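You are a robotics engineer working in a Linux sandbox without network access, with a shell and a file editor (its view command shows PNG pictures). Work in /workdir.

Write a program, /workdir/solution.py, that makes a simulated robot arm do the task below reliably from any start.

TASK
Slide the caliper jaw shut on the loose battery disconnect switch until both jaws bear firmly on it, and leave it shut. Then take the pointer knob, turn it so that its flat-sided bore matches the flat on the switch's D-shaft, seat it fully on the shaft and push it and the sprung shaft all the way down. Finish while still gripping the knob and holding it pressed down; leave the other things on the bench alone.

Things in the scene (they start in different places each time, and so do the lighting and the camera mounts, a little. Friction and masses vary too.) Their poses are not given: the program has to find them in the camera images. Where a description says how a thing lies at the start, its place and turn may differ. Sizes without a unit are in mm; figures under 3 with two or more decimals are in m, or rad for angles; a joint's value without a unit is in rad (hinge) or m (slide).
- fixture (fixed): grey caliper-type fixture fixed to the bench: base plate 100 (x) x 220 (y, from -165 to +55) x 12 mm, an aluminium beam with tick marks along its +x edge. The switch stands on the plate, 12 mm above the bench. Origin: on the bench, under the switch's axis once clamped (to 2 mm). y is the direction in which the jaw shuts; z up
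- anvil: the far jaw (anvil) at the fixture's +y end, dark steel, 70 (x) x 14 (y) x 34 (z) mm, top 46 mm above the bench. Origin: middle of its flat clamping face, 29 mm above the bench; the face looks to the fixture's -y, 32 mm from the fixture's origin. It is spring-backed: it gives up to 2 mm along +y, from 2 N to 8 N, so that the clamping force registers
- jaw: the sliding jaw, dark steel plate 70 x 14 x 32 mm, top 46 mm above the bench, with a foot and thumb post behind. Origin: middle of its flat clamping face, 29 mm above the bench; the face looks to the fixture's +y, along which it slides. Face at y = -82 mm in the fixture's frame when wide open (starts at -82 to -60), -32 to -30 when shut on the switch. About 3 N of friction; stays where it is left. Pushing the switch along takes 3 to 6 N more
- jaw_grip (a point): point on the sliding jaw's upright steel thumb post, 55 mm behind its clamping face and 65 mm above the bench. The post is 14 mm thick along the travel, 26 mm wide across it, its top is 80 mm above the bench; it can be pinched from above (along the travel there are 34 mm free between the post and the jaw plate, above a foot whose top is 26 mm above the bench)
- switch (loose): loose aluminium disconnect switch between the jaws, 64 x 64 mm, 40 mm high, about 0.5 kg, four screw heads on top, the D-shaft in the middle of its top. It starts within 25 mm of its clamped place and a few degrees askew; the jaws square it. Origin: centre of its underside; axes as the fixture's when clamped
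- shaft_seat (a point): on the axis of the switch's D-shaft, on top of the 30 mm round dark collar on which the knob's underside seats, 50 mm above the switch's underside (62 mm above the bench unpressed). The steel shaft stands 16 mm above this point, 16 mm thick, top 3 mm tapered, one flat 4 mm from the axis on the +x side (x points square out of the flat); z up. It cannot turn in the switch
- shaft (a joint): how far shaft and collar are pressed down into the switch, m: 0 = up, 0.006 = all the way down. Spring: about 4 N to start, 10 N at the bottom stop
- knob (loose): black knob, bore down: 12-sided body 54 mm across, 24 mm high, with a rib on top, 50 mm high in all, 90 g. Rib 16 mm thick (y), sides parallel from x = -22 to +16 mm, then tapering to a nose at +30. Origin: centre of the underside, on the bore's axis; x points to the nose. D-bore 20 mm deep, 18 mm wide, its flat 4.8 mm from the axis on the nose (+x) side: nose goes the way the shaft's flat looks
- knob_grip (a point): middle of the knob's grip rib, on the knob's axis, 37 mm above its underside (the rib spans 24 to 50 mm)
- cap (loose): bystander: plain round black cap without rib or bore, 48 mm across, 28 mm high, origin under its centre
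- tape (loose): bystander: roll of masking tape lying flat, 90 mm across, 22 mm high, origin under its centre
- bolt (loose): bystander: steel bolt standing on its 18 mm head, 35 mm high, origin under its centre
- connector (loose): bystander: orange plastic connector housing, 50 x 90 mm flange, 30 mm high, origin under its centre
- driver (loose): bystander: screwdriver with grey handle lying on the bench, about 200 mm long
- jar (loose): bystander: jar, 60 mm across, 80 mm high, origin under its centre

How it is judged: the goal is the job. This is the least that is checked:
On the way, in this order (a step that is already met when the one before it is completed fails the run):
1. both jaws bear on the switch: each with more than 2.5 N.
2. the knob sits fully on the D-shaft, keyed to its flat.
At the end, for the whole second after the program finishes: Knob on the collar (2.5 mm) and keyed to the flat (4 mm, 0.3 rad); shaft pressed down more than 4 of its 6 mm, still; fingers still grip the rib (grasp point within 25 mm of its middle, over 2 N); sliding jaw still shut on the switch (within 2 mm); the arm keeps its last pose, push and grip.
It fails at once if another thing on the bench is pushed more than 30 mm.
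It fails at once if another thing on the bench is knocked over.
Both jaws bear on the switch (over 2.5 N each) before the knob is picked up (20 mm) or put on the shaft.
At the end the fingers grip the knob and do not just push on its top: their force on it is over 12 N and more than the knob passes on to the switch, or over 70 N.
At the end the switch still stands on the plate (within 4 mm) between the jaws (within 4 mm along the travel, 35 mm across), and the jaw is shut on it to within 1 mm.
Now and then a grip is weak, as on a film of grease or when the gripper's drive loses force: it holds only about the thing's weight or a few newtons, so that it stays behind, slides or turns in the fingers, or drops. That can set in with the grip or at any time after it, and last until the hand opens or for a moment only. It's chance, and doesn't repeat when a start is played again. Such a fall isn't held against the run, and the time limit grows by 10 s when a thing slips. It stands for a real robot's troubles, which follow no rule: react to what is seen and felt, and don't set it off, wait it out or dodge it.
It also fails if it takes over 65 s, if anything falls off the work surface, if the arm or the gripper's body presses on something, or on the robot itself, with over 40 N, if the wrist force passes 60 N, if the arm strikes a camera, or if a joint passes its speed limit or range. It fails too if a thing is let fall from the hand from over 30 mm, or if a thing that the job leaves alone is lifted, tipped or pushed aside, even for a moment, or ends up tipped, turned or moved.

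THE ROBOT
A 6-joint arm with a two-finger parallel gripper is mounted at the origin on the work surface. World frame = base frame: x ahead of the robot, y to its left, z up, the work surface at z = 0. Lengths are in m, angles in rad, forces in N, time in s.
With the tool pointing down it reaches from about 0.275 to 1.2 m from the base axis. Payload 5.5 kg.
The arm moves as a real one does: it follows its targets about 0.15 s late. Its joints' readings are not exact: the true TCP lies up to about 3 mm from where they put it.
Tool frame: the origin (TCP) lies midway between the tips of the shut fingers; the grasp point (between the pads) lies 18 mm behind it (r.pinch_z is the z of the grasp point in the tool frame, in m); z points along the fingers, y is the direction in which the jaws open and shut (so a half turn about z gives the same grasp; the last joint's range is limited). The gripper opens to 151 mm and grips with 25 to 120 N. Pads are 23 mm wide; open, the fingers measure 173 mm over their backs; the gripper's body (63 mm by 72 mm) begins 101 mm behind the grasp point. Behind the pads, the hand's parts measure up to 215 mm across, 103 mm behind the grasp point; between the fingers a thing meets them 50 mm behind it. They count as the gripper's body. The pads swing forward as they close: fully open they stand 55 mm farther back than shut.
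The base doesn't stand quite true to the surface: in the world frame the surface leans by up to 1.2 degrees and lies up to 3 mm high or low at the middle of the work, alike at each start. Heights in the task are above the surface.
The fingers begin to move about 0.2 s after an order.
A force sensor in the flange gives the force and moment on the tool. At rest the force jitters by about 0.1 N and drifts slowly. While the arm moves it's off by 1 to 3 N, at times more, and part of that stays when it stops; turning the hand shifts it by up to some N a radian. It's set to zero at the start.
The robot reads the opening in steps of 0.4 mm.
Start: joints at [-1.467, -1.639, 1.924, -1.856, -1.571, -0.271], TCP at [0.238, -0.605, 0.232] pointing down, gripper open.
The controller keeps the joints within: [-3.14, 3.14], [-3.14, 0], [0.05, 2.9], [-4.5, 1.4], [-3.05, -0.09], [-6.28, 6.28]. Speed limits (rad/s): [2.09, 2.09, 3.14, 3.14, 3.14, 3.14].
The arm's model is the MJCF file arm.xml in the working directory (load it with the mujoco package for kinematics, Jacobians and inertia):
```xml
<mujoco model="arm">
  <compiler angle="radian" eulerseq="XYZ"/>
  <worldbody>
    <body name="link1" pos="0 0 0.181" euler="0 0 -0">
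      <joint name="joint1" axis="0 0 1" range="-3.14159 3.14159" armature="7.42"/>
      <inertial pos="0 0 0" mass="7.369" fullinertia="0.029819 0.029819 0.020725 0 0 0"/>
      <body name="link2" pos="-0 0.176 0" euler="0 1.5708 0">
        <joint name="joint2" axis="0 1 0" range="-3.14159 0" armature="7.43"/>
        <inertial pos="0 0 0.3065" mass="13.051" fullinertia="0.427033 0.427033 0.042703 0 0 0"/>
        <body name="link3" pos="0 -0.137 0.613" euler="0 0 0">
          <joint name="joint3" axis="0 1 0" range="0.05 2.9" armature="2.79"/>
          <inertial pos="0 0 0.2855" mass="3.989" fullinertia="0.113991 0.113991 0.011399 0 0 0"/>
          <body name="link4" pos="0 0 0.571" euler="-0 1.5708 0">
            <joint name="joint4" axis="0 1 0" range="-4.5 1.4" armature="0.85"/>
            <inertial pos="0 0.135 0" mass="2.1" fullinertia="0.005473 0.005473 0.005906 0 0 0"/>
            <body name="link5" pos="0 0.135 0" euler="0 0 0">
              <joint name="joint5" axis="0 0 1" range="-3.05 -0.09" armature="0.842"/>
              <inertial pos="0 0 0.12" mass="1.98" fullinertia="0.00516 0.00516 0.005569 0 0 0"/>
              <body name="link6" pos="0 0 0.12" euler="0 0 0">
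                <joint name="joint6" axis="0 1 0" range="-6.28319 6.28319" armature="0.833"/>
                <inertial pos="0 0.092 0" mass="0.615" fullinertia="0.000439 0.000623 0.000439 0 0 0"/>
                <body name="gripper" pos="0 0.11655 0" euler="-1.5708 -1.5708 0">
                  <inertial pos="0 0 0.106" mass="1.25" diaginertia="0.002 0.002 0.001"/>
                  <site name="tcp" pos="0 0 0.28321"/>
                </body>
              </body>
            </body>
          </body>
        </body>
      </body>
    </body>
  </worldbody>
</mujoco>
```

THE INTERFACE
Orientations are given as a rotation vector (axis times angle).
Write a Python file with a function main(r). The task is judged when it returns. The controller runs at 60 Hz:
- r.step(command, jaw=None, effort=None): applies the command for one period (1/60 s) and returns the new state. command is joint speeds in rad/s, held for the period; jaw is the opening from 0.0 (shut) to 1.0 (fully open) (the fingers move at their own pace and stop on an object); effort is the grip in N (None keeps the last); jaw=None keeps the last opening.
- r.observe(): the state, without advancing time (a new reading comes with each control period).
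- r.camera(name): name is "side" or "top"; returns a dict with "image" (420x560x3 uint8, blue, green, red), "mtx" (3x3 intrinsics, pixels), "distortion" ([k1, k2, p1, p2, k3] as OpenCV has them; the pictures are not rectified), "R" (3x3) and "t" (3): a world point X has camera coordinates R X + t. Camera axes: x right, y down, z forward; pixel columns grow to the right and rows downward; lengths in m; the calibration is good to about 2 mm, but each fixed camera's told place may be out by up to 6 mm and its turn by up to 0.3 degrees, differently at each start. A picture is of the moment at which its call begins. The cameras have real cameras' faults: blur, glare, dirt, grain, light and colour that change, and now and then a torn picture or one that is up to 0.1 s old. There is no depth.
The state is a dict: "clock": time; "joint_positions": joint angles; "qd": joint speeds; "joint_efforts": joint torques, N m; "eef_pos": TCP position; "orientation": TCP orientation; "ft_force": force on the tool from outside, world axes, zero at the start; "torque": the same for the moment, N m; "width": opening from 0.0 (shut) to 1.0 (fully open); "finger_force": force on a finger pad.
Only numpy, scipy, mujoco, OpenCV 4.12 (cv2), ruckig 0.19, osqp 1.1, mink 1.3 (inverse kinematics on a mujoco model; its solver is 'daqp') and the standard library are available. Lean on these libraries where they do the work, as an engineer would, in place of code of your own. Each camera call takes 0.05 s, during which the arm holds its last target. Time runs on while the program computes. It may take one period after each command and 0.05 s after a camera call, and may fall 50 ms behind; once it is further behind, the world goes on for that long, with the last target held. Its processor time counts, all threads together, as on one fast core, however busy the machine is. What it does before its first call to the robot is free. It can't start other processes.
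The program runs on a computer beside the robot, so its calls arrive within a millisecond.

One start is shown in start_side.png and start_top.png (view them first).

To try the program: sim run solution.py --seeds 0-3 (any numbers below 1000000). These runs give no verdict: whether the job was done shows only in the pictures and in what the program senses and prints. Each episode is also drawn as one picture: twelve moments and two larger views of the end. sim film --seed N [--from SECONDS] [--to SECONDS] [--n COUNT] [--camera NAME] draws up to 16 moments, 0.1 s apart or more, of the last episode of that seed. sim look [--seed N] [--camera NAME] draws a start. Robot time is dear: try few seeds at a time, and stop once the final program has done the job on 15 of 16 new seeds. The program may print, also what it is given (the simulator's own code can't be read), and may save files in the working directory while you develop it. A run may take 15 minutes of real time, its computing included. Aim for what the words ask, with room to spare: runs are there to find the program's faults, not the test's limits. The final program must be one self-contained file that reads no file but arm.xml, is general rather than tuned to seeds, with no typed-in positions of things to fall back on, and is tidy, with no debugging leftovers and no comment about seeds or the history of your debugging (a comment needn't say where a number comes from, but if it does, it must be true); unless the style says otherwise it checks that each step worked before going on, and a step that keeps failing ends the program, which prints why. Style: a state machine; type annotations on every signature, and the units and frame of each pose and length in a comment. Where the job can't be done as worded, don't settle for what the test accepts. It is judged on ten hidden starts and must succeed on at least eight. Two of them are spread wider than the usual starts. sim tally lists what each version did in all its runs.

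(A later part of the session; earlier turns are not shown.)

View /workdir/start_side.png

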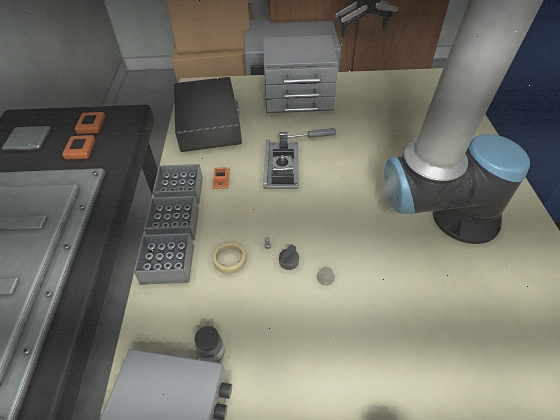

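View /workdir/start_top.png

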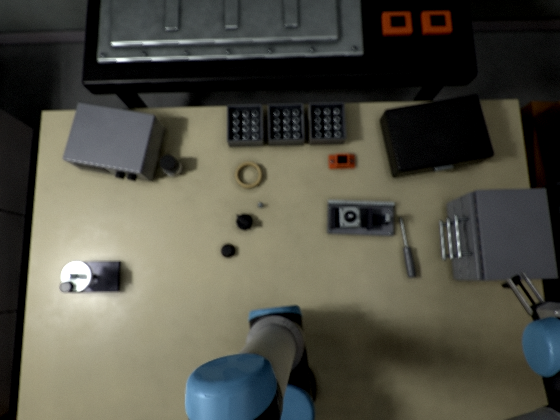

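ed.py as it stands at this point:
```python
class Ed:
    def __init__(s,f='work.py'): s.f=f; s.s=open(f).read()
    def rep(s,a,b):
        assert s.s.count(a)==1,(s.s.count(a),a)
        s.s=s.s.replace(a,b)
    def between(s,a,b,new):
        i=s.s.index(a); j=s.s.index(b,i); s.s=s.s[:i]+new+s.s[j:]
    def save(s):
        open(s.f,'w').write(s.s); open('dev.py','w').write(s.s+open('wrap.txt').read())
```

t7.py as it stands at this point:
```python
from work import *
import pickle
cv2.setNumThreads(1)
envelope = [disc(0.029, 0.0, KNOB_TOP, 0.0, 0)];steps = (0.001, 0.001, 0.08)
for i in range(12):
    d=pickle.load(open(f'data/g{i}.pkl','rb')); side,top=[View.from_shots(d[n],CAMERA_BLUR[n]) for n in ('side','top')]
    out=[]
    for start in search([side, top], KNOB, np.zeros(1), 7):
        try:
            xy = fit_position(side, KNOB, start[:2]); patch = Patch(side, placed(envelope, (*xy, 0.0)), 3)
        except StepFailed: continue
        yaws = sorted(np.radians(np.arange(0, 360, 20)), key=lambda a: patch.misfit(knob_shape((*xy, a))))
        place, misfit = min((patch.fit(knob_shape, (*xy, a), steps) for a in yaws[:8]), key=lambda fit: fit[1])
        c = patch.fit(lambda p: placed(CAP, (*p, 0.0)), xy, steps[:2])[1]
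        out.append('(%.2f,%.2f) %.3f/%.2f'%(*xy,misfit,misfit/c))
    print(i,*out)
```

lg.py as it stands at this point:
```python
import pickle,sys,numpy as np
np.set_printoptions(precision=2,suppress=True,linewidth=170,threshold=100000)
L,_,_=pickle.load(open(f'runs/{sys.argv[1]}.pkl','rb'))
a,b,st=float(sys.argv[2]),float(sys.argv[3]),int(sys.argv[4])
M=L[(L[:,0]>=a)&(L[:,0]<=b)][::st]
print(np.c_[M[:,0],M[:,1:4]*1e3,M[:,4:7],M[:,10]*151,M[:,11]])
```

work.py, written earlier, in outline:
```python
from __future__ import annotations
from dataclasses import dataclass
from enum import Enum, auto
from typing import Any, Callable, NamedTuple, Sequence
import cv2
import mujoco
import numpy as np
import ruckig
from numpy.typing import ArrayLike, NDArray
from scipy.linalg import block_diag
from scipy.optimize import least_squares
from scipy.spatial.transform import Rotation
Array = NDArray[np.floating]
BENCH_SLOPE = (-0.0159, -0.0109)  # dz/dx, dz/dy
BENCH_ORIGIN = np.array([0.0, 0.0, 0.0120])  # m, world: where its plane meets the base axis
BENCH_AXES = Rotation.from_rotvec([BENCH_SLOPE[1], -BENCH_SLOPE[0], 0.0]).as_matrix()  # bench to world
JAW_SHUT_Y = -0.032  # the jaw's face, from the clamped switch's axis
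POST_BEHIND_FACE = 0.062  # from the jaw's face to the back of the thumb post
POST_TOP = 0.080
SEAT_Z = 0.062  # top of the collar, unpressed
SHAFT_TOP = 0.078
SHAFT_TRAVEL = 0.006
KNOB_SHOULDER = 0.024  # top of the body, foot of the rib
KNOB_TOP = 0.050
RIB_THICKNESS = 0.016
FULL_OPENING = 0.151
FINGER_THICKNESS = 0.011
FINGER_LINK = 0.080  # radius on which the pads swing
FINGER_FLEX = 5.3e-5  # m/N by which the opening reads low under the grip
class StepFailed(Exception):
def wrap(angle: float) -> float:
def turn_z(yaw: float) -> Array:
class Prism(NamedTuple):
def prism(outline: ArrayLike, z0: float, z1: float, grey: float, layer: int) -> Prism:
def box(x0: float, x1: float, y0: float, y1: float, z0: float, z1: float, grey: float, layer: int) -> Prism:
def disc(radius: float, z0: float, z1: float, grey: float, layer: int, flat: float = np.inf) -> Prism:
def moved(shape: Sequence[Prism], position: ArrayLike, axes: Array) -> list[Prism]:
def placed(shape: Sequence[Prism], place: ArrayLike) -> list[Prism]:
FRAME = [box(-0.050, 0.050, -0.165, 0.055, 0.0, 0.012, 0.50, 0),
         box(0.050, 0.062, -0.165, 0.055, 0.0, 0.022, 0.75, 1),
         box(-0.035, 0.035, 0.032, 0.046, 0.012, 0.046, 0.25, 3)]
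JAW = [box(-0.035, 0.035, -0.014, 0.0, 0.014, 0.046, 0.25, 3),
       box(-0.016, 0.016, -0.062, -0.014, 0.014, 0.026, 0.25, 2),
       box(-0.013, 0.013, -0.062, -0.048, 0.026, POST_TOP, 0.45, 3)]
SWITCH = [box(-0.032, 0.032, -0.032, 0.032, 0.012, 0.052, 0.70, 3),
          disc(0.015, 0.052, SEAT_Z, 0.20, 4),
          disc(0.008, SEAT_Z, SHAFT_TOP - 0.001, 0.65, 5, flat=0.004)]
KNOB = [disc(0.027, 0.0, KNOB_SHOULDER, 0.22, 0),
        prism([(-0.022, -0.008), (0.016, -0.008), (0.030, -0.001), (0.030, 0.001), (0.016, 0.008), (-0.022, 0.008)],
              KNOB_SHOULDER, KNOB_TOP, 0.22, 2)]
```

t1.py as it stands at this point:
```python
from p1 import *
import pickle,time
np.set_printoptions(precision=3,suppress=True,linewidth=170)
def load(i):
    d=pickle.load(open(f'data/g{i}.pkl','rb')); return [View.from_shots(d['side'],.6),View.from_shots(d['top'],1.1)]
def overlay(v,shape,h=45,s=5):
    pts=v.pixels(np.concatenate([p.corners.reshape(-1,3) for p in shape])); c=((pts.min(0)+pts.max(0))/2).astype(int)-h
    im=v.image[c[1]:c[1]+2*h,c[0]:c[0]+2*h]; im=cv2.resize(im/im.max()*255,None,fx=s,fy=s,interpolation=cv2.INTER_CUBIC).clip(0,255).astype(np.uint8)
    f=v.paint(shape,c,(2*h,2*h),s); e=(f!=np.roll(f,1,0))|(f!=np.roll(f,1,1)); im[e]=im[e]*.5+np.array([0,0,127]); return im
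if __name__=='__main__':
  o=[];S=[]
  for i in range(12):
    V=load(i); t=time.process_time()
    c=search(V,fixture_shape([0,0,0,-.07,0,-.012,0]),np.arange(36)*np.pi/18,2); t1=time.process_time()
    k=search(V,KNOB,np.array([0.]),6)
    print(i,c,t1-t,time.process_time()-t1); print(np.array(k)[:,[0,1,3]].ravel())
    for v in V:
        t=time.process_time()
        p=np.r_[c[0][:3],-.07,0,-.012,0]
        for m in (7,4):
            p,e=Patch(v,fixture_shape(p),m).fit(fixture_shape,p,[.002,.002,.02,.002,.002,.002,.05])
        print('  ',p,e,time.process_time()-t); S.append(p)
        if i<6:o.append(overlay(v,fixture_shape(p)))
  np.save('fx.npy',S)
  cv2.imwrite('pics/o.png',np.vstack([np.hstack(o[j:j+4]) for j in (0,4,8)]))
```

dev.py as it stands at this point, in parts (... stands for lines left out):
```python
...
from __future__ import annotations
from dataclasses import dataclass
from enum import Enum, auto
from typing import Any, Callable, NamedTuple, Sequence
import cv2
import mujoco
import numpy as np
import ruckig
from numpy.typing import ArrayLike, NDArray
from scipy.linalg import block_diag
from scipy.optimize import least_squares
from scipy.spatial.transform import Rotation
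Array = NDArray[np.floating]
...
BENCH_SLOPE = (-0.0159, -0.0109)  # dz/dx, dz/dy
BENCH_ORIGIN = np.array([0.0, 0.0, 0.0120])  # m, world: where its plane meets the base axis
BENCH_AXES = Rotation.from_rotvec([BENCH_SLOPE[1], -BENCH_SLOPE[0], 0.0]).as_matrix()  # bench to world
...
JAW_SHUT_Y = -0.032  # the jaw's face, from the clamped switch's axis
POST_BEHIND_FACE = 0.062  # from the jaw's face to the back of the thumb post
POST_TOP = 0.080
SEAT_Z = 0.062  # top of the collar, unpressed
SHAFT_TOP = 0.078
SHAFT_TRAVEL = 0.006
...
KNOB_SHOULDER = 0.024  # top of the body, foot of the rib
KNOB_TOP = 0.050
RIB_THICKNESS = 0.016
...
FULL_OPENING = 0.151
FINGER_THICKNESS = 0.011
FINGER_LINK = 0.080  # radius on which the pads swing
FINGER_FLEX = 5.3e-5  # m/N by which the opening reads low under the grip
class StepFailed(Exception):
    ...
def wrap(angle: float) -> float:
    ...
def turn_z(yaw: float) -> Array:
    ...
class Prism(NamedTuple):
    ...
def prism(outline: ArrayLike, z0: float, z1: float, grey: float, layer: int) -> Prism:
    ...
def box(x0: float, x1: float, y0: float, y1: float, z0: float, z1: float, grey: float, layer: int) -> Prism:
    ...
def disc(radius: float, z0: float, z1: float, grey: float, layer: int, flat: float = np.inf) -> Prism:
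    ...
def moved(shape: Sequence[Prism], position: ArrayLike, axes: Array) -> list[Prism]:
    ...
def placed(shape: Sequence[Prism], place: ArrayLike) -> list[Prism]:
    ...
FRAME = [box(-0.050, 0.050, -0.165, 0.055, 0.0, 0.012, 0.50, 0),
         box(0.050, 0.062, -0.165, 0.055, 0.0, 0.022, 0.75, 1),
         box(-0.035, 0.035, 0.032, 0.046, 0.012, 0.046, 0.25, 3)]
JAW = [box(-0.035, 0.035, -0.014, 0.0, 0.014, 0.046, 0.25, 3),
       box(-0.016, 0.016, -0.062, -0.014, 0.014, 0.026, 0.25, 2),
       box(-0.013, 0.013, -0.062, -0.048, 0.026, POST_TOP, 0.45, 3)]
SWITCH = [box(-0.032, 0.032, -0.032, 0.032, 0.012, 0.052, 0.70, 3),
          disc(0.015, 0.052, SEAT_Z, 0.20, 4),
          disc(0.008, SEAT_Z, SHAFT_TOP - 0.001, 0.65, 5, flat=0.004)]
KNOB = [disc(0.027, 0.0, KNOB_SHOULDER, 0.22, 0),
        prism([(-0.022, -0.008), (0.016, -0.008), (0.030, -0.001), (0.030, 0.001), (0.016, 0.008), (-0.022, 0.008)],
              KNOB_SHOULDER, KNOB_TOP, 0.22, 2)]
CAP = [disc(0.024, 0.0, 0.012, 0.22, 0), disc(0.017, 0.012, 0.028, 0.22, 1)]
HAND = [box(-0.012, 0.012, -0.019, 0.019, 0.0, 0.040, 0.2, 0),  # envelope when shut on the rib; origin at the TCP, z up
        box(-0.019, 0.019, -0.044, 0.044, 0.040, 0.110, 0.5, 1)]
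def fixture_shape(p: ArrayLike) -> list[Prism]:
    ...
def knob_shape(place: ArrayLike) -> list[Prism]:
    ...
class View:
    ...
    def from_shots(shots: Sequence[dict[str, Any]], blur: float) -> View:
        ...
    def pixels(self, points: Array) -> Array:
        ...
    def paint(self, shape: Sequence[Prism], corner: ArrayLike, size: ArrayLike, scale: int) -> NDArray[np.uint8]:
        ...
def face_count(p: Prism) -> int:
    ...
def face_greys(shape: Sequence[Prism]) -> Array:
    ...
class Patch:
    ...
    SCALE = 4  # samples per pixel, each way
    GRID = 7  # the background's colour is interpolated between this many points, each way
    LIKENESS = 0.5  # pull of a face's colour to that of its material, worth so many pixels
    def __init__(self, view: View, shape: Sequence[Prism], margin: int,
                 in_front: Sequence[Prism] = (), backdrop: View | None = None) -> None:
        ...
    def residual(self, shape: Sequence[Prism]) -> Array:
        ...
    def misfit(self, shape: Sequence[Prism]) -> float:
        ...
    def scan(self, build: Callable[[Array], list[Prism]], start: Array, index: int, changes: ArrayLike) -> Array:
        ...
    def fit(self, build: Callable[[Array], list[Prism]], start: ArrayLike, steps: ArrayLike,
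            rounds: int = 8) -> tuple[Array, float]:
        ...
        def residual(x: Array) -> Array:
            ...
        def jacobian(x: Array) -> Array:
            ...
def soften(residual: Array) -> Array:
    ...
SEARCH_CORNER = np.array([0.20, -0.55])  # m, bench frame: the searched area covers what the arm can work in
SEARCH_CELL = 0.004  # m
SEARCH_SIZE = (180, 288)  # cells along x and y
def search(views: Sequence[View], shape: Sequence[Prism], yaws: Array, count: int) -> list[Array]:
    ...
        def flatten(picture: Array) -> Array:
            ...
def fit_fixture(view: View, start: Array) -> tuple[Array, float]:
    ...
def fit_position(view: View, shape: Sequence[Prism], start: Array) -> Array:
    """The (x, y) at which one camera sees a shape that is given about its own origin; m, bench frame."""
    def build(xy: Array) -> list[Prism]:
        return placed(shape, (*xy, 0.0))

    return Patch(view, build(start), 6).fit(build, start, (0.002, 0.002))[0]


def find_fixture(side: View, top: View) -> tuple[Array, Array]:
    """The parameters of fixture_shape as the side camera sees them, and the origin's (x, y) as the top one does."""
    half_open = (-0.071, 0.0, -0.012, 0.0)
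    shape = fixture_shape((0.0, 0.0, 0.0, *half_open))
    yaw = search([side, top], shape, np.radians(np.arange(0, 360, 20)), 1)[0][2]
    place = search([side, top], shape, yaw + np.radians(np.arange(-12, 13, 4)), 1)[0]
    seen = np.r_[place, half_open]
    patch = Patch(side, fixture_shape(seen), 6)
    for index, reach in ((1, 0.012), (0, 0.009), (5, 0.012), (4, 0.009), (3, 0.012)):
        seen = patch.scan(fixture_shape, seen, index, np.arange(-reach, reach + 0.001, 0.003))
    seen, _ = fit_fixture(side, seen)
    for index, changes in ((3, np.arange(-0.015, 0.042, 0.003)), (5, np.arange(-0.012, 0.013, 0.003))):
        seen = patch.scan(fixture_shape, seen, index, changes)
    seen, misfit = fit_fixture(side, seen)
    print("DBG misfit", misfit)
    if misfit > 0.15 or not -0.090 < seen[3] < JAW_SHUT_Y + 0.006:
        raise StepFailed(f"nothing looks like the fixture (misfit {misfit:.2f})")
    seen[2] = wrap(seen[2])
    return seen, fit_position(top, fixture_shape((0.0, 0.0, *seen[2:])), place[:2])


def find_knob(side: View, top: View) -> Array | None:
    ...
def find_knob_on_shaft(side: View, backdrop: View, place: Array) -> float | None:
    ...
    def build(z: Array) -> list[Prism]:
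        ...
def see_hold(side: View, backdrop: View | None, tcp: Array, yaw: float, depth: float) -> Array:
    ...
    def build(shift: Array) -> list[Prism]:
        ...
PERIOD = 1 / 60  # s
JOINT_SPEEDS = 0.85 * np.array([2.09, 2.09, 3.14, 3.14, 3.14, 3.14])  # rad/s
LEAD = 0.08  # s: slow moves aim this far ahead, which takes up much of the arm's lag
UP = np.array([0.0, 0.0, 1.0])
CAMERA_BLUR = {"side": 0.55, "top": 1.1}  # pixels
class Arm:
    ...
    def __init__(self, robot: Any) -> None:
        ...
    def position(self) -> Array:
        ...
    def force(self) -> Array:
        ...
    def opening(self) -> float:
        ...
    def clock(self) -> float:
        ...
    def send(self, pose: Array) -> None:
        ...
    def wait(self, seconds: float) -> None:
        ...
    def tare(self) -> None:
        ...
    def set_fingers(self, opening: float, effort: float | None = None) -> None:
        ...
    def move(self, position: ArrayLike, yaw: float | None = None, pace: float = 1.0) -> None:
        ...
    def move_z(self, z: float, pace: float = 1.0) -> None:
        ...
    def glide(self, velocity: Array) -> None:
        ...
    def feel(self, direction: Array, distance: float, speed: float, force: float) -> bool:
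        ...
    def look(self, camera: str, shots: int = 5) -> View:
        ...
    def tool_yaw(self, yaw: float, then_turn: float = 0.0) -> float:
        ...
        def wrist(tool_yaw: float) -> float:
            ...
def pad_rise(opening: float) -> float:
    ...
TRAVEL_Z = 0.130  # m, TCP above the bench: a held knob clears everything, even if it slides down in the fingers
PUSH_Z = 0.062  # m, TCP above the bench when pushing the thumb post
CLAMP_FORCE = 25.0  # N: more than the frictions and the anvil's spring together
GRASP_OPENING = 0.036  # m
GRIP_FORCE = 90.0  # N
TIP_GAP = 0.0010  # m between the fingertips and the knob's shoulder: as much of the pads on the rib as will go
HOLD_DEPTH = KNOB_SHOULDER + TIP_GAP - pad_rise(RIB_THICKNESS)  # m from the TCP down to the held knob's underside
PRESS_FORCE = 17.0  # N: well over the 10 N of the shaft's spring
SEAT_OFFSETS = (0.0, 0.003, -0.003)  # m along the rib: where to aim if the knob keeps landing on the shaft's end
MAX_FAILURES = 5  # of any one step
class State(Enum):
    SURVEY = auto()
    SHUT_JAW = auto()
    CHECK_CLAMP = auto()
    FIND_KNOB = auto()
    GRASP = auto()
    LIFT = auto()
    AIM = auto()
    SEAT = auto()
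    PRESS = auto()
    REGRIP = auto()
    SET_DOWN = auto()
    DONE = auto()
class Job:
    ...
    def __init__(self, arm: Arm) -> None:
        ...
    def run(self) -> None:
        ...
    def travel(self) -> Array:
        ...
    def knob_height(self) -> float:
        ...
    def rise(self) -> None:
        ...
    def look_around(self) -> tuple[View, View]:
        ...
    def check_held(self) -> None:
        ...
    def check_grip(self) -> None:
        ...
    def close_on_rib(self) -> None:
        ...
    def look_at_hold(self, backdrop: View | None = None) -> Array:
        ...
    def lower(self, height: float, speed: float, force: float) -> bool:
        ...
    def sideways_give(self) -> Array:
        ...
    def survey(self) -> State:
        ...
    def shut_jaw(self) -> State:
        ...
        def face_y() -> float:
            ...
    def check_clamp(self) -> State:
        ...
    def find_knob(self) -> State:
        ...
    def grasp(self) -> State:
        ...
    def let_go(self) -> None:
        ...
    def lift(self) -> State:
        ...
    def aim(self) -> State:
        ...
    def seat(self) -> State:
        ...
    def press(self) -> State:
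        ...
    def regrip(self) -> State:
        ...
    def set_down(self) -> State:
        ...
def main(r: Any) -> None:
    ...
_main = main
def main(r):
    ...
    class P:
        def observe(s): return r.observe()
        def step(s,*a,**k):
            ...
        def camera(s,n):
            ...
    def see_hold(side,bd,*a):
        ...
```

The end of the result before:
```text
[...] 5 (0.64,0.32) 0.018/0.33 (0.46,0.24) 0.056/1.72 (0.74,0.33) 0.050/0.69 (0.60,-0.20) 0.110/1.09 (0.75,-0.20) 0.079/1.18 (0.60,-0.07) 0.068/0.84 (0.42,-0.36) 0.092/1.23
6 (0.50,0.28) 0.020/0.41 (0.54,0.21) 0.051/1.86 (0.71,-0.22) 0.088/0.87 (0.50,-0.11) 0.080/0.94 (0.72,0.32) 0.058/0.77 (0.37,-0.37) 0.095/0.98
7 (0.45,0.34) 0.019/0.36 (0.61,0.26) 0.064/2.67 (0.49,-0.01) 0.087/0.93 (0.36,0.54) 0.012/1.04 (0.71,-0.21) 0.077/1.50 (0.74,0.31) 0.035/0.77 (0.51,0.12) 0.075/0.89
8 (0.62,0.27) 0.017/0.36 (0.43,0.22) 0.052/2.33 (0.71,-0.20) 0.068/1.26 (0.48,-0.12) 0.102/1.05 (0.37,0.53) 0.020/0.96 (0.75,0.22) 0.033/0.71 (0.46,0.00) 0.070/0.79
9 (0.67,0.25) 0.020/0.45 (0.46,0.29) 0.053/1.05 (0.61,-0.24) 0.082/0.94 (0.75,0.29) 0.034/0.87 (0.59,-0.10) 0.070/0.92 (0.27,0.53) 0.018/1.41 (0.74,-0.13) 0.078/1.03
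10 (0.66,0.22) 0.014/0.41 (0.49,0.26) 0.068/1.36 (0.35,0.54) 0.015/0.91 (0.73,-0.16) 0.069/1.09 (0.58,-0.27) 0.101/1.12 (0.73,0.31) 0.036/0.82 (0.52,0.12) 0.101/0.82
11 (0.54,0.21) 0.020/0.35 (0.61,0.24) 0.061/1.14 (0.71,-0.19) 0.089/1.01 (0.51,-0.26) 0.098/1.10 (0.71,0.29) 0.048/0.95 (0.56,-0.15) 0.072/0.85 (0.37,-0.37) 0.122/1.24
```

```bash
cd /workdir; python - <<'E'
from ed import *
e=Ed()
e.rep("HAND = [","JAR = [disc(0.030, 0.0, 0.064, 0.60, 0), disc(0.029, 0.064, 0.080, 0.22, 1)]\nHAND = [")
e.between("        as_cap =","        top_xy =",'''        rival = min(best_misfit(patch, other, xy) for other in (CAP, JAR))
        print('DBG kn', misfit, rival)
        if misfit > min(0.06, 0.75 * rival):
            continue
''')
e.rep("def find_fixture(",'''def best_misfit(patch: Patch, shape: Sequence[Prism], near: Array) -> float:
    """How well a round thing explains the patch, standing somewhere near (x, y); m, bench frame."""
    def build(xy: Array) -> list[Prism]:
        return placed(shape, (*xy, 0.0))

    start = patch.scan(build, near, 1, np.arange(-0.012, 0.041, 0.004))
    return patch.fit(build, start, (0.001, 0.001))[1]


def find_fixture(''')
e.save()
E
sed -i 's/c = patch.fit(lambda p: placed(CAP.*/c = min(best_misfit(patch,o,xy) for o in (CAP,JAR))/' t7.py
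OMP_NUM_THREADS=1 OPENBLAS_NUM_THREADS=1 python t7.py
cat > inj.py <<'E'
import sys
s=open('dev.py').read()
def mk(n,code): open(f'inj_{n}.py','w').write(s+'\n'+code)
off='''
_seat=Job.seat
def seat(self):
    self.arm.move(self.arm.pose[:3]+turn_z(self.fixture[2])@np.array(%s)); return _seat(self)
Job.seat=seat
'''
mk('a',off%'[.0022,.0015,0]'); mk('b',off%'[-.0052,0,0]')
mk('c','''
_fk=find_knob;_n=[0]
def find_knob(*a):
    p=_fk(*a); _n[0]+=1
    return p+[0,0,np.pi] if _n[0]==1 else p
''')
drop='''
_send=Arm.send;_t=[None];_aim=Job.%s
def aim(self):
    if _t[0] is None: _t[0]=self.arm.clock+%s
    return _aim(self)
Job.%s=aim
def send(self,p):
    j=self.jaw
    if _t[0] and 0<self.clock-_t[0]<.35: self.jaw=.13
    _send(self,p); self.jaw=j
Arm.send=send
'''
mk('d',drop%('aim',1.4,'aim')); mk('e',drop%('seat',0,'seat'))
E
python inj.py; i=12; for n in a b c d e; do (sim run inj_$n.py --seeds $i-$i > inj_$n.out 2>&1); i=$((i+1)); done; for n in a b c d e; do echo == $n; grep -v -e 'DBG [A-Z]' -e 'DBG stop' -e printed -e misfit -e rest -e 'DBG fix' inj_$n.out; done
```

```text
0 (0.54,0.30) 0.025/0.52 (0.44,0.29) 0.068/2.45 (0.73,-0.19) 0.078/1.43 (0.78,0.27) 0.040/0.77 (0.40,-0.42) 0.067/0.88 (0.42,-0.09) 0.130/1.10
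1 (0.52,0.20) 0.017/0.42 (0.63,0.19) 0.064/2.72 (0.72,-0.18) 0.083/1.16 (0.71,0.25) 0.038/0.77 (0.47,-0.20) 0.122/1.16 (0.46,-0.07) 0.092/1.20
2 (0.51,0.13) 0.017/0.41 (0.50,0.28) 0.062/2.72 (0.58,-0.13) 0.097/0.96 (0.71,-0.17) 0.082/1.08 (0.73,0.30) 0.023/0.73 (0.33,0.49) 0.020/1.39
3 (0.59,0.14) 0.015/0.30 (0.52,0.23) 0.063/3.23 (0.58,-0.09) 0.092/1.29 (0.72,-0.11) 0.073/1.26 (0.72,0.32) 0.027/0.72 (0.62,0.03) 0.093/1.02
4 (0.56,0.30) 0.025/0.48 (0.62,0.18) 0.074/1.54 (0.70,-0.19) 0.081/1.24 (0.46,-0.04) 0.091/1.12 (0.70,0.25) 0.072/1.23 (0.45,-0.36) 0.074/1.47 (0.32,0.38) 0.078/1.18
5 (0.64,0.32) 0.018/0.36 (0.46,0.24) 0.056/1.87 (0.74,0.33) 0.050/1.00 (0.60,-0.20) 0.110/1.19 (0.75,-0.20) 0.079/1.27 (0.60,-0.07) 0.068/1.22 (0.42,-0.36) 0.092/1.24
6 (0.50,0.28) 0.020/0.45 (0.54,0.21) 0.051/2.03 (0.71,-0.22) 0.088/1.14 (0.50,-0.11) 0.080/0.99 (0.72,0.32) 0.058/0.86 (0.37,-0.37) 0.095/0.98
7 (0.45,0.34) 0.019/0.43 (0.61,0.26) 0.064/3.73 (0.49,-0.01) 0.087/0.93 (0.36,0.54) 0.012/1.10 (0.71,-0.21) 0.077/1.50 (0.74,0.31) 0.035/0.93 (0.51,0.12) 0.075/0.95
8 (0.62,0.27) 0.017/0.36 (0.43,0.22) 0.052/2.33 (0.71,-0.20) 0.068/1.26 (0.48,-0.12) 0.102/1.18 (0.37,0.53) 0.020/0.97 (0.75,0.22) 0.033/0.95 (0.46,0.00) 0.070/0.94
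9 (0.67,0.25) 0.020/0.47 (0.46,0.29) 0.053/2.87 (0.61,-0.24) 0.082/1.03 (0.75,0.29) 0.034/1.05 (0.59,-0.10) 0.070/1.11 (0.27,0.53) 0.018/1.57 (0.74,-0.13) 0.078/1.09
10 (0.66,0.22) 0.014/0.41 (0.49,0.26) 0.068/3.20 (0.35,0.54) 0.015/0.98 (0.73,-0.16) 0.069/1.14 (0.58,-0.27) 0.101/1.13 (0.73,0.31) 0.036/0.85 (0.52,0.12) 0.101/1.18
11 (0.54,0.21) 0.020/0.35 (0.61,0.24) 0.061/1.10 (0.71,-0.19) 0.089/1.43 (0.51,-0.26) 0.098/1.34 (0.71,0.29) 0.048/0.95 (0.56,-0.15) 0.072/1.04 (0.37,-0.37) 0.122/1.27
== a
seed 12: ran (30.02 s, 1.44 s of it while the program computed)
  peaks (forces smoothed over 0.04 s; joint_speed as a share of its limit): {'wrist_N': 26.2, 'joint_speed': 0.54}
    LOG runs/8830004383.pkl
    DBG clamp [ 0.5234  0.0805 -0.2181 -0.0291  0.0046  0.0025  0.0153]
    DBG shaft [0.526  0.0802] [-0.0009 -0.0041]
    DBG kn 0.016578401393635648 0.0363819450624843
    DBG knob [0.5506 0.3056 2.9333] 0.0
    DBG shoulder True -0.00030697787998952564
    DBG hold [0.0003 0.0001] 0.04070892395218523
    DBG hold [ 0.001  -0.0005] 0.04444530759750023
    DBG hold [-0.0046  0.001 ] 0.026498804271488964
    DBG aim -0.004666083965515333 -1.775341937630562e-05
    DBG seat False 0.06584236631068122 [-0.     -0.0006 -0.0191] [-0.8294 -0.5318  0.5744]
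    DBG press 0.056670947887088104 [-1.0318  0.6341 16.0288] [0.0067 0.0008 0.081 ]
    28.7 s: done; the knob is seated and held down with 16 N.
seed 12 drawn, picture: /workdir/pics/film_26_12.png
1 run
== b
seed 13: stopped at 65.00 s: out of time (65.0 s, 1.82 s of it while the program computed)
  peaks (forces smoothed over 0.04 s; joint_speed as a share of its limit): {'wrist_N': 32.05, 'joint_speed': 0.51}
    LOG runs/8961344570.pkl
    DBG clamp [ 0.5036 -0.1369 -0.1667 -0.0274  0.0045  0.003   0.0142]
    DBG shaft [ 0.5137 -0.1348] [-0.0004 -0.0026]
    DBG kn 0.018430063065815933 0.03967047682320798
    DBG knob [0.5817 0.1483 2.8252] 0.0
    DBG shoulder True -0.00041353436670326163
    17.3 s: GRASP failed: the grip is only 3 N
    DBG kn 0.01565328662564208 0.03748811589716344
    DBG knob [0.583  0.1495 2.8317] 0.0
    DBG shoulder True -0.0003195072645648077
    DBG hold [ 0.0011 -0.0001] 0.024712159180022376
    DBG hold [ 0.0013 -0.0008] 0.01889727134672903
    DBG hold [ 0.0039 -0.002 ] 0.02556887721740814
    DBG aim 0.0040841168301753725 -0.0012520157900327443
    DBG seat True 0.07464540252935806 [ 0.0003 -0.0002 -0.0103] [-1.6009  0.5363  8.0996]
    35.3 s: SEAT failed: the knob is stopped 13 mm above the collar
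    DBG hold [ 0.0041 -0.0023] 0.02541572657993667
    DBG aim 0.00424174146521965 -0.001450161046780162
    DBG seat True 0.07380841838210239 [ 0.0004 -0.0002 -0.0111] [-1.3161  0.3971  8.6672]
    38.9 s: SEAT failed: the knob is stopped 12 mm above the collar
    DBG hold [ 0.004 -0.002] 0.025265112090477305
    DBG aim 0.004146997085994094 -0.001227436748342524
    DBG seat True 0.0745567741231082 [ 0.0004 -0.0002 -0.0103] [-1.4588  1.071   8.1876]
    42.3 s: SEAT failed: the knob is stopped 13 mm above the collar
    42.9 s: AIM failed: the knob fits nowhere as it is held
    DBG kn 0.0183119929837616 0.03391249610104418
    DBG knob [0.5857 0.1502 6.0738] 0.0
    DBG shoulder True -0.00039769223818309635
    DBG hold [0.0017 0.    ] 0.02769641006745646
    DBG hold [ 0.0019 -0.0006] 0.03165768440568032
    DBG hold [ 0.0022 -0.0024] 0.027718344459795652
    DBG aim 0.0023454234101850224 -0.0018456481202117712
seed 13 drawn, picture: /workdir/pics/film_27_13.png
1 run
== c
seed 14: ran (40.24 s, 1.26 s of it while the program computed)
  peaks (forces smoothed over 0.04 s; joint_speed as a share of its limit): {'wrist_N': 37.23, 'joint_speed': 0.68}
    LOG runs/9227026759.pkl
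    DBG clamp [ 0.4588 -0.1462  0.2547 -0.0286  0.0004  0.003  -0.0342]
    DBG shaft [ 0.4557 -0.146 ] [ 0.0009 -0.0034]
    DBG kn 0.013580182974680858 0.04171258570073855
    DBG knob [0.5205 0.3506 7.2104] 0.0
    DBG shoulder True -0.0002481790567819622
    17.1 s: GRASP failed: the grip is only 20 N
    DBG kn 0.015604030580790476 0.044663697859139706
    DBG knob [0.5197 0.3515 4.0642] 0.0
    DBG shoulder True -0.0002475650873353108
    DBG hold [-0.0006 -0.0002] 0.020042526567681823
    DBG hold [-0.0006 -0.0004] 0.013790593665718161
    DBG hold [-0.0002 -0.0021] 0.03363237113829976
    DBG aim 0.0001289416675704067 -0.001958139569526233
    DBG seat False 0.06597484963892791 [-0.      0.     -0.0189] [-0.2646  0.1957  0.0733]
    DBG press 0.05664691844165418 [-1.1624  0.8399 16.4399] [ 0.0001 -0.0002  0.081 ]
    38.9 s: done; the knob is seated and held down with 16 N.
seed 14 drawn, picture: /workdir/pics/film_28_14.png
1 run
== d
seed 15: ran (65.35 s, 2.1 s of it while the program computed)
  peaks (forces smoothed over 0.04 s; joint_speed as a share of its limit): {'wrist_N': 26.29, 'joint_speed': 0.56}
    LOG runs/9393036234.pkl
    DBG clamp [ 0.5522 -0.0629 -0.3232 -0.0287 -0.0013  0.0027  0.0206]
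    DBG shaft [ 0.5509 -0.0682] [-0.0021 -0.0062]
    DBG kn 0.013515215291376418 0.038571436530655416
    DBG knob [0.5344 0.2876 6.1424] 0.0
    DBG shoulder True -0.0003370001050945412
    16.9 s: GRASP failed: the grip is only 4 N
    DBG kn 0.013770371170818625 0.034781788735961224
    DBG knob [ 0.5342  0.2855 -0.1429] 0.0
    DBG shoulder True -0.00032697419172060885
    29.0 s: GRASP failed: the grip is only 9 N
    DBG kn 0.0128534371813177 0.03817000672970602
    DBG knob [0.5341 0.2835 6.117 ] 0.0
    DBG shoulder True -0.00032098358633760385
    DBG hold [ 0.0013 -0.0036] 0.04076843492767378
    DBG hold [ 0.0004 -0.0037] 0.053123735966021886
    44.2 s: AIM failed: the fingers stand 0.0 mm apart: they are not full on the rib
    DBG kn 0.022046551736603158 0.04436357097931154
    DBG knob [ 0.5383  0.1567 -0.0494] 0.0
    DBG shoulder True -0.0003873189271723018
    DBG hold [ 0.0009 -0.0019] 0.03592339624130366
    DBG hold [ 0.0011 -0.0022] 0.03514927666899461
    DBG hold [ 0.0025 -0.0025] 0.020768431744041645
    DBG aim 0.002700816725739825 -0.0016128356424882433
    DBG seat False 0.06599834036606277 [ 0.0006  0.0001 -0.019 ] [ 1.2433 -0.6666 -0.152 ]
    DBG press 0.05664989705340788 [-1.3814  1.0613 15.8302] [-0.0019  0.0001  0.0809]
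    64.0 s: done; the knob is seated and held down with 16 N.
seed 15 drawn, picture: /workdir/pics/film_29_15.png
1 run
== e
seed 16: stopped at 27.05 s: the program stopped with an error, or used up its computing time (27.05 s, 1.05 s of it while the program computed)
  peaks (forces smoothed over 0.04 s; joint_speed as a share of its limit): {'wrist_N': 26.56, 'joint_speed': 0.51}
    Traceback (most recent call last):
      File "/workdir/inj_e.py", line 885, in main
        try: _main(P())
             ~~~~~^^^^^
      File "/workdir/inj_e.py", line 865, in main
        Job(Arm(r)).run()
        ~~~~~~~~~~~~~~~^^
      File "/workdir/inj_e.py", line 608, in run
        state = step()
      File "/workdir/inj_e.py", line 749, in find_knob
        z = find_knob_on_shaft(side, self.backdrop, np.r_[self.shaft - self.side_error, self.fixture[2]])
      File "/workdir/inj_e.py", line 382, in find_knob_on_shaft
        return float(np.mean(soften(self.residual(shape)) ** 2))
                                    ~~~~~~~~~~~~~^^^^^^^
      File "/workdir/inj_e.py", line 234, in residual
        basis = np.c_[cover[:, 1:], cover[:, :1] * self.background, (1 - cover[:, :1]) * self.haze]
                      ~~~~~^^^^^^^
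    IndexError: too many indices for array: array is 1-dimensional, but 2 were indexed
    LOG runs/9631670159.pkl
    DBG clamp [ 0.6599 -0.0194 -0.1049 -0.0296 -0.0067  0.0027  0.0178]
    DBG shaft [ 0.6486 -0.0161] [0.0002 0.0015]
    DBG kn 0.01317637773916332 0.04858156659757273
    DBG knob [0.5373 0.3437 1.4153] 0.0
    DBG shoulder True -0.0002696685171009183
    DBG hold [-0.0019  0.0017] 0.02098866772520027
    DBG hold [-0.0021  0.0011] 0.016991031684963825
    DBG hold [ 0.0026 -0.0019] 0.03755357097227619
    DBG aim 0.002514554927290548 -0.0017308621680368376
    22.7 s: SEAT failed: the fingers stand 19.7 mm apart: they are not full on the rib
    23.2 s: AIM failed: the fingers stand 0.0 mm apart: they are not full on the rib
    DBG kn 0.05381059792132178 0.02420693022185037
    DBG kn 0.08022468075341574 0.06786000034097656
    DBG kn 0.05839724486037759 0.057629633984537985
    DBG kn 0.06998390363141495 0.07440621615396423
seed 16 drawn, picture: /workdir/pics/film_30_16.png
1 run
```

```bash
cd /workdir; python lg.py 9393036234 15.6 17 3; python lg.py 9393036234 27.8 29 3;python lg.py 9227026759 16.0 17.2 3; python lg.py 9393036234 39 40.4 3
cat > t8.py <<'E'
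from work import *
from t1 import overlay
import pickle
np.set_printoptions(precision=4,suppress=True)
o=[]
for i,c in ((0,(.78,.27)),(1,(.71,.25)),(2,(.73,.3)),(3,(.72,.32)),(6,(.72,.32)),(7,(.74,.31))):
    d=pickle.load(open(f'data/g{i}.pkl','rb')); side=View.from_shots(d['side'],.55)
    def b(p): return placed([disc(p[2],0,p[3],.6,0),disc(p[4],p[3],.08,.22,1)],(*p[:2],0))
    p=np.r_[c[0]-.005,c[1]+.015,.03,.064,.029]
    for k in range(3): p,e=Patch(side,b(p),6).fit(b,p,[.002,.002,.001,.002,.001],15)
    print(p,e); o.append(overlay(side,b(p),30,5))
cv2.imwrite('pics/o.png',np.hstack(o))
E
python t8.py
```

View /workdir/pics/o.png

View /workdir/pics/film_30_16.png

```text
[[ 15.6  534.7  287.77  23.74  -1.73  -0.19   0.75  35.85   0.  ]
 [ 15.65 534.73 287.76  24.14  -2.24  -0.14  -0.13  35.85   0.  ]
 [ 15.7  534.77 287.8   24.41  -1.67  -0.42  -0.03  35.85   0.  ]
 [ 15.75 534.72 287.77  24.47  -1.56  -0.33  -0.21  35.85   0.  ]
 [ 15.8  534.67 287.75  24.53  -2.08  -0.21   0.2   29.75   0.  ]
 [ 15.85 534.67 287.78  24.55  -1.62  -0.18   0.48  21.51   0.  ]
 [ 15.9  534.8  287.77  24.72  -8.13  -1.9   19.76  14.34  36.57]
 [ 15.95 535.63 287.95  25.44  -2.29  -0.32  11.04  11.11  93.7 ]
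 [ 16.   535.64 287.98  25.45  -2.43  -0.26  10.97  11.11  93.43]
 [ 16.05 535.55 287.98  25.36  -2.26   0.06  10.8   11.11  93.42]
 [ 16.1  535.59 287.96  25.42  -2.49  -0.19  11.52  11.11  93.47]
 [ 16.15 535.61 287.99  25.45  -0.59   0.01   1.45  12.19  76.57]
 [ 16.2  535.01 287.86  24.95  -2.32  -0.17  -1.11  15.41  11.6 ]
 [ 16.25 534.79 287.8   24.72  -1.52   0.19   0.67  15.77   5.19]
 [ 16.3  534.75 287.78  24.68  -1.6    0.08   0.24  15.77   4.35]
 [ 16.35 534.77 287.82  24.71  -1.59   0.06   0.52  15.77   4.27]
 [ 16.4  534.74 287.79  24.67  -1.81   0.26   0.43  15.77   4.25]
 [ 16.45 534.8  287.77  24.73  -1.62   0.08   0.56  15.77   4.25]
 [ 16.5  534.73 287.8   24.66  -1.78   0.03   0.56  15.77   4.24]
 [ 16.55 534.77 287.81  24.68  -1.56  -0.2    0.56  15.77   4.24]
 [ 16.6  534.72 287.78  24.64  -2.43  -0.74   0.1   22.23   0.  ]
 [ 16.65 534.69 287.77  24.63  -1.41  -0.24   0.21  30.11   0.  ]
 [ 16.7  534.67 287.76  24.61  -1.55  -0.4    0.3   35.85   0.  ]
 [ 16.75 534.67 287.79  24.6   -1.83  -0.13   0.03  35.85   0.  ]
 [ 16.8  534.7  287.81  24.65  -1.71   0.03   0.32  35.85   0.  ]
 [ 16.85 534.69 287.76  24.61  -1.88  -0.2    0.58  35.85   0.  ]
 [ 16.9  534.67 287.79  24.62  -1.54  -0.62   0.44  35.85   0.  ]
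 [ 16.95 534.71 287.77  24.63  -1.84  -0.24   0.31  35.85   0.  ]
 [ 17.   534.68 287.78  24.6   -1.68  -0.12   0.22  35.85   0.  ]]
[[ 27.81 534.49 285.67  24.58  -1.97   0.06  -0.12  29.75   0.  ]
 [ 27.86 534.47 285.68  24.64  -1.95   0.24  -0.19  21.51   0.  ]
 [ 27.91 534.58 285.73  24.74  -8.93  -1.8   21.05  14.34  36.78]
 [ 27.96 535.38 285.92  25.48  -2.56   0.14  10.54  11.11  93.69]
 [ 28.01 535.4  285.86  25.47  -2.33   0.12  10.3   11.11  93.41]
 [ 28.06 535.43 285.88  25.47  -2.45  -0.1   10.81  11.11  93.41]
 [ 28.11 535.41 285.91  25.48  -2.69  -0.04  10.83  11.11  93.45]
 [ 28.16 535.35 285.88  25.42  -1.92  -0.04   0.52  13.98  44.72]
 [ 28.21 534.7  285.72  24.92  -2.48  -0.02  -0.63  15.41  12.62]
 [ 28.26 534.56 285.73  24.79  -1.76   0.03   1.16  15.41  10.14]
 [ 28.31 534.54 285.7   24.75  -2.1   -0.09   1.43  15.41   9.54]
 [ 28.36 534.6  285.71  24.77  -1.77  -0.29   1.21  15.41   9.48]
 [ 28.41 534.56 285.71  24.72  -1.96  -0.06   1.57  15.41   9.47]
 [ 28.46 534.55 285.7   24.73  -1.91  -0.26   1.12  15.41   9.46]
 [ 28.51 534.57 285.68  24.71  -2.15  -0.19   1.47  15.41   9.46]
 [ 28.56 534.53 285.72  24.74  -2.05  -0.2    1.17  15.41   9.46]
 [ 28.61 534.5  285.7   24.7   -2.24  -0.23   0.13  21.87   0.  ]
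 [ 28.66 534.49 285.69  24.68  -2.23  -0.22   0.43  29.75   0.  ]
 [ 28.71 534.51 285.66  24.69  -1.77  -0.23   0.37  35.49   0.  ]
 [ 28.76 534.47 285.67  24.65  -2.08  -0.54   0.44  35.85   0.  ]
 [ 28.81 534.49 285.68  24.67  -2.12  -0.21   0.52  35.85   0.  ]
 [ 28.86 534.5  285.69  24.69  -2.13   0.04   0.31  35.85   0.  ]
 [ 28.91 534.45 285.7   24.65  -2.29  -0.24   0.35  35.85   0.  ]
 [ 28.96 534.44 285.7   24.64  -1.83  -0.09   0.5   35.85   0.  ]]
[[ 16.   520.77 350.8   24.17  -0.04   0.97  -0.37  29.75   0.  ]
 [ 16.05 520.78 350.8   24.21   0.23   0.6    0.    21.51   0.  ]
 [ 16.1  520.85 350.81  24.31  -7.41  -2.39  20.42  14.34  36.82]
 [ 16.15 521.58 351.13  25.03  -0.14   0.83  10.43  11.11  93.77]
 [ 16.2  521.58 351.1   25.     0.29   0.54  10.13  11.11  93.47]
 [ 16.25 521.62 351.04  25.03   0.1    0.49  10.36  11.11  93.47]
 [ 16.3  521.6  351.09  25.02   0.85   0.9    8.14  11.11  93.22]
 [ 16.35 521.61 351.09  24.98   2.12   0.64   0.54  12.19  76.66]
 [ 16.4  521.02 350.91  24.52   0.44   0.22  -1.4   15.06  22.91]
 [ 16.45 520.91 350.85  24.39   0.66   0.11   1.34  15.06  20.3 ]
 [ 16.5  520.89 350.84  24.37   0.72   0.09   1.72  15.06  19.74]
 [ 16.55 520.87 350.88  24.37   0.54   0.55   1.87  15.06  19.66]
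 [ 16.6  520.85 350.84  24.36   0.53   0.11   1.81  15.06  19.65]
 [ 16.65 520.92 350.84  24.41   0.22   0.14   1.92  15.06  19.65]
 [ 16.7  520.88 350.85  24.35   0.61   0.33   1.77  15.06  19.65]
 [ 16.75 520.9  350.84  24.36   0.34   0.53   1.98  15.06  19.64]
 [ 16.8  520.8  350.81  24.28   0.54   0.56  -0.1   21.51   0.  ]
 [ 16.85 520.79 350.81  24.26   0.79   0.16   0.08  29.39   0.  ]
 [ 16.9  520.75 350.78  24.23   0.84  -0.06   0.5   35.49   0.  ]
 [ 16.95 520.78 350.85  24.25   0.5    0.24  -0.08  35.85   0.  ]
 [ 17.   520.72 350.77  24.18   0.85   0.14  -0.02  35.85   0.  ]
 [ 17.05 520.78 350.79  24.23   0.84   0.35  -0.18  35.85   0.  ]
 [ 17.1  520.73 350.8   24.23   0.75   0.45   0.13  35.85   0.  ]
 [ 17.15 520.76 350.79  24.22   0.85   0.3   -0.33  35.85   0.  ]
 [ 17.2  520.7  350.75  24.16   0.85   0.37  -0.11  35.85   0.  ]]
[[ 39.01 534.31 283.72  23.67  -2.04  -0.11   0.71  35.85   0.  ]
 [ 39.06 534.33 283.7   23.31  -1.37  -0.24   0.87  35.85   0.  ]
 [ 39.11 534.29 283.72  22.97  -1.46   0.12   1.25  35.85   0.  ]
 [ 39.16 534.3  283.72  22.63  -1.93   0.63   1.02  35.85   0.  ]
 [ 39.21 534.28 283.73  22.25  -1.84  -0.05   0.76  35.85   0.  ]
 [ 39.26 534.42 283.7   22.04  -2.9   -0.01   8.28  35.85   3.63]
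 [ 39.31 534.64 283.72  22.05  -2.75  -0.12   6.75  35.85   2.94]
 [ 39.36 534.68 283.74  22.17  -1.66   0.12   1.83  35.85   0.68]
 [ 39.41 534.32 283.7   22.28  -2.04  -0.05   0.68  35.85   0.  ]
 [ 39.46 534.22 283.71  22.87  -2.17  -0.39   0.39  35.85   0.  ]
 [ 39.51 534.34 283.71  23.59  -1.67  -0.2    0.94  35.85   0.  ]
 [ 39.56 534.42 283.73  24.1   -1.38  -0.1    0.67  35.85   0.  ]
 [ 39.61 534.42 283.73  24.39  -1.57   0.4   -0.09  35.85   0.  ]
 [ 39.66 534.36 283.72  24.5   -1.92  -0.27   0.22  35.85   0.  ]
 [ 39.71 534.34 283.73  24.6   -2.    -0.18   0.31  32.26   0.  ]
 [ 39.76 534.37 283.72  24.64  -1.95   0.     0.52  24.38   0.  ]
 [ 39.81 534.4  283.75  24.71  -2.23  -0.11   1.37  16.49   0.64]
 [ 39.86 535.16 283.94  25.41  -0.7    0.29   7.88  11.11  92.14]
 [ 39.91 535.26 283.95  25.5   -3.11   0.15  10.74  11.11  93.43]
 [ 39.96 535.23 283.93  25.47  -2.85  -0.08  10.76  11.11  93.43]
 [ 40.01 535.3  283.94  25.53  -2.43  -0.25  11.    11.11  93.43]
 [ 40.06 535.22 283.9   25.43  -2.53  -0.17  10.66  11.11  93.42]
 [ 40.11 535.28 283.96  25.5   -2.56   0.02  10.72  11.11  93.42]
 [ 40.16 535.27 283.94  25.52  -2.32  -0.25  11.03  11.11  93.42]
 [ 40.21 535.25 283.94  25.47  -2.48  -0.22  10.59  11.11  93.42]
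 [ 40.26 535.28 283.91  25.5   -2.41   0.1   10.7   11.11  93.42]
 [ 40.31 535.28 283.93  25.52  -2.69   0.07  10.54  11.11  93.42]
 [ 40.36 535.27 283.93  25.49  -2.45   0.12  10.79  11.11  93.42]]
[0.7706 0.2843 0.0306 0.0292 0.0188] 0.03476221413254802
[0.7079 0.2718 0.0273 0.058  0.0241] 0.04677703542048085
[0.7302 0.3222 0.0291 0.0659 0.0238] 0.038292986219613315
[0.7159 0.3357 0.027  0.0559 0.0144] 0.03704547536487865
[0.7191 0.3399 0.0233 0.0616 0.026 ] 0.049779300817550005
[0.7367 0.3281 0.0284 0.058  0.0249] 0.04042469269602504
```

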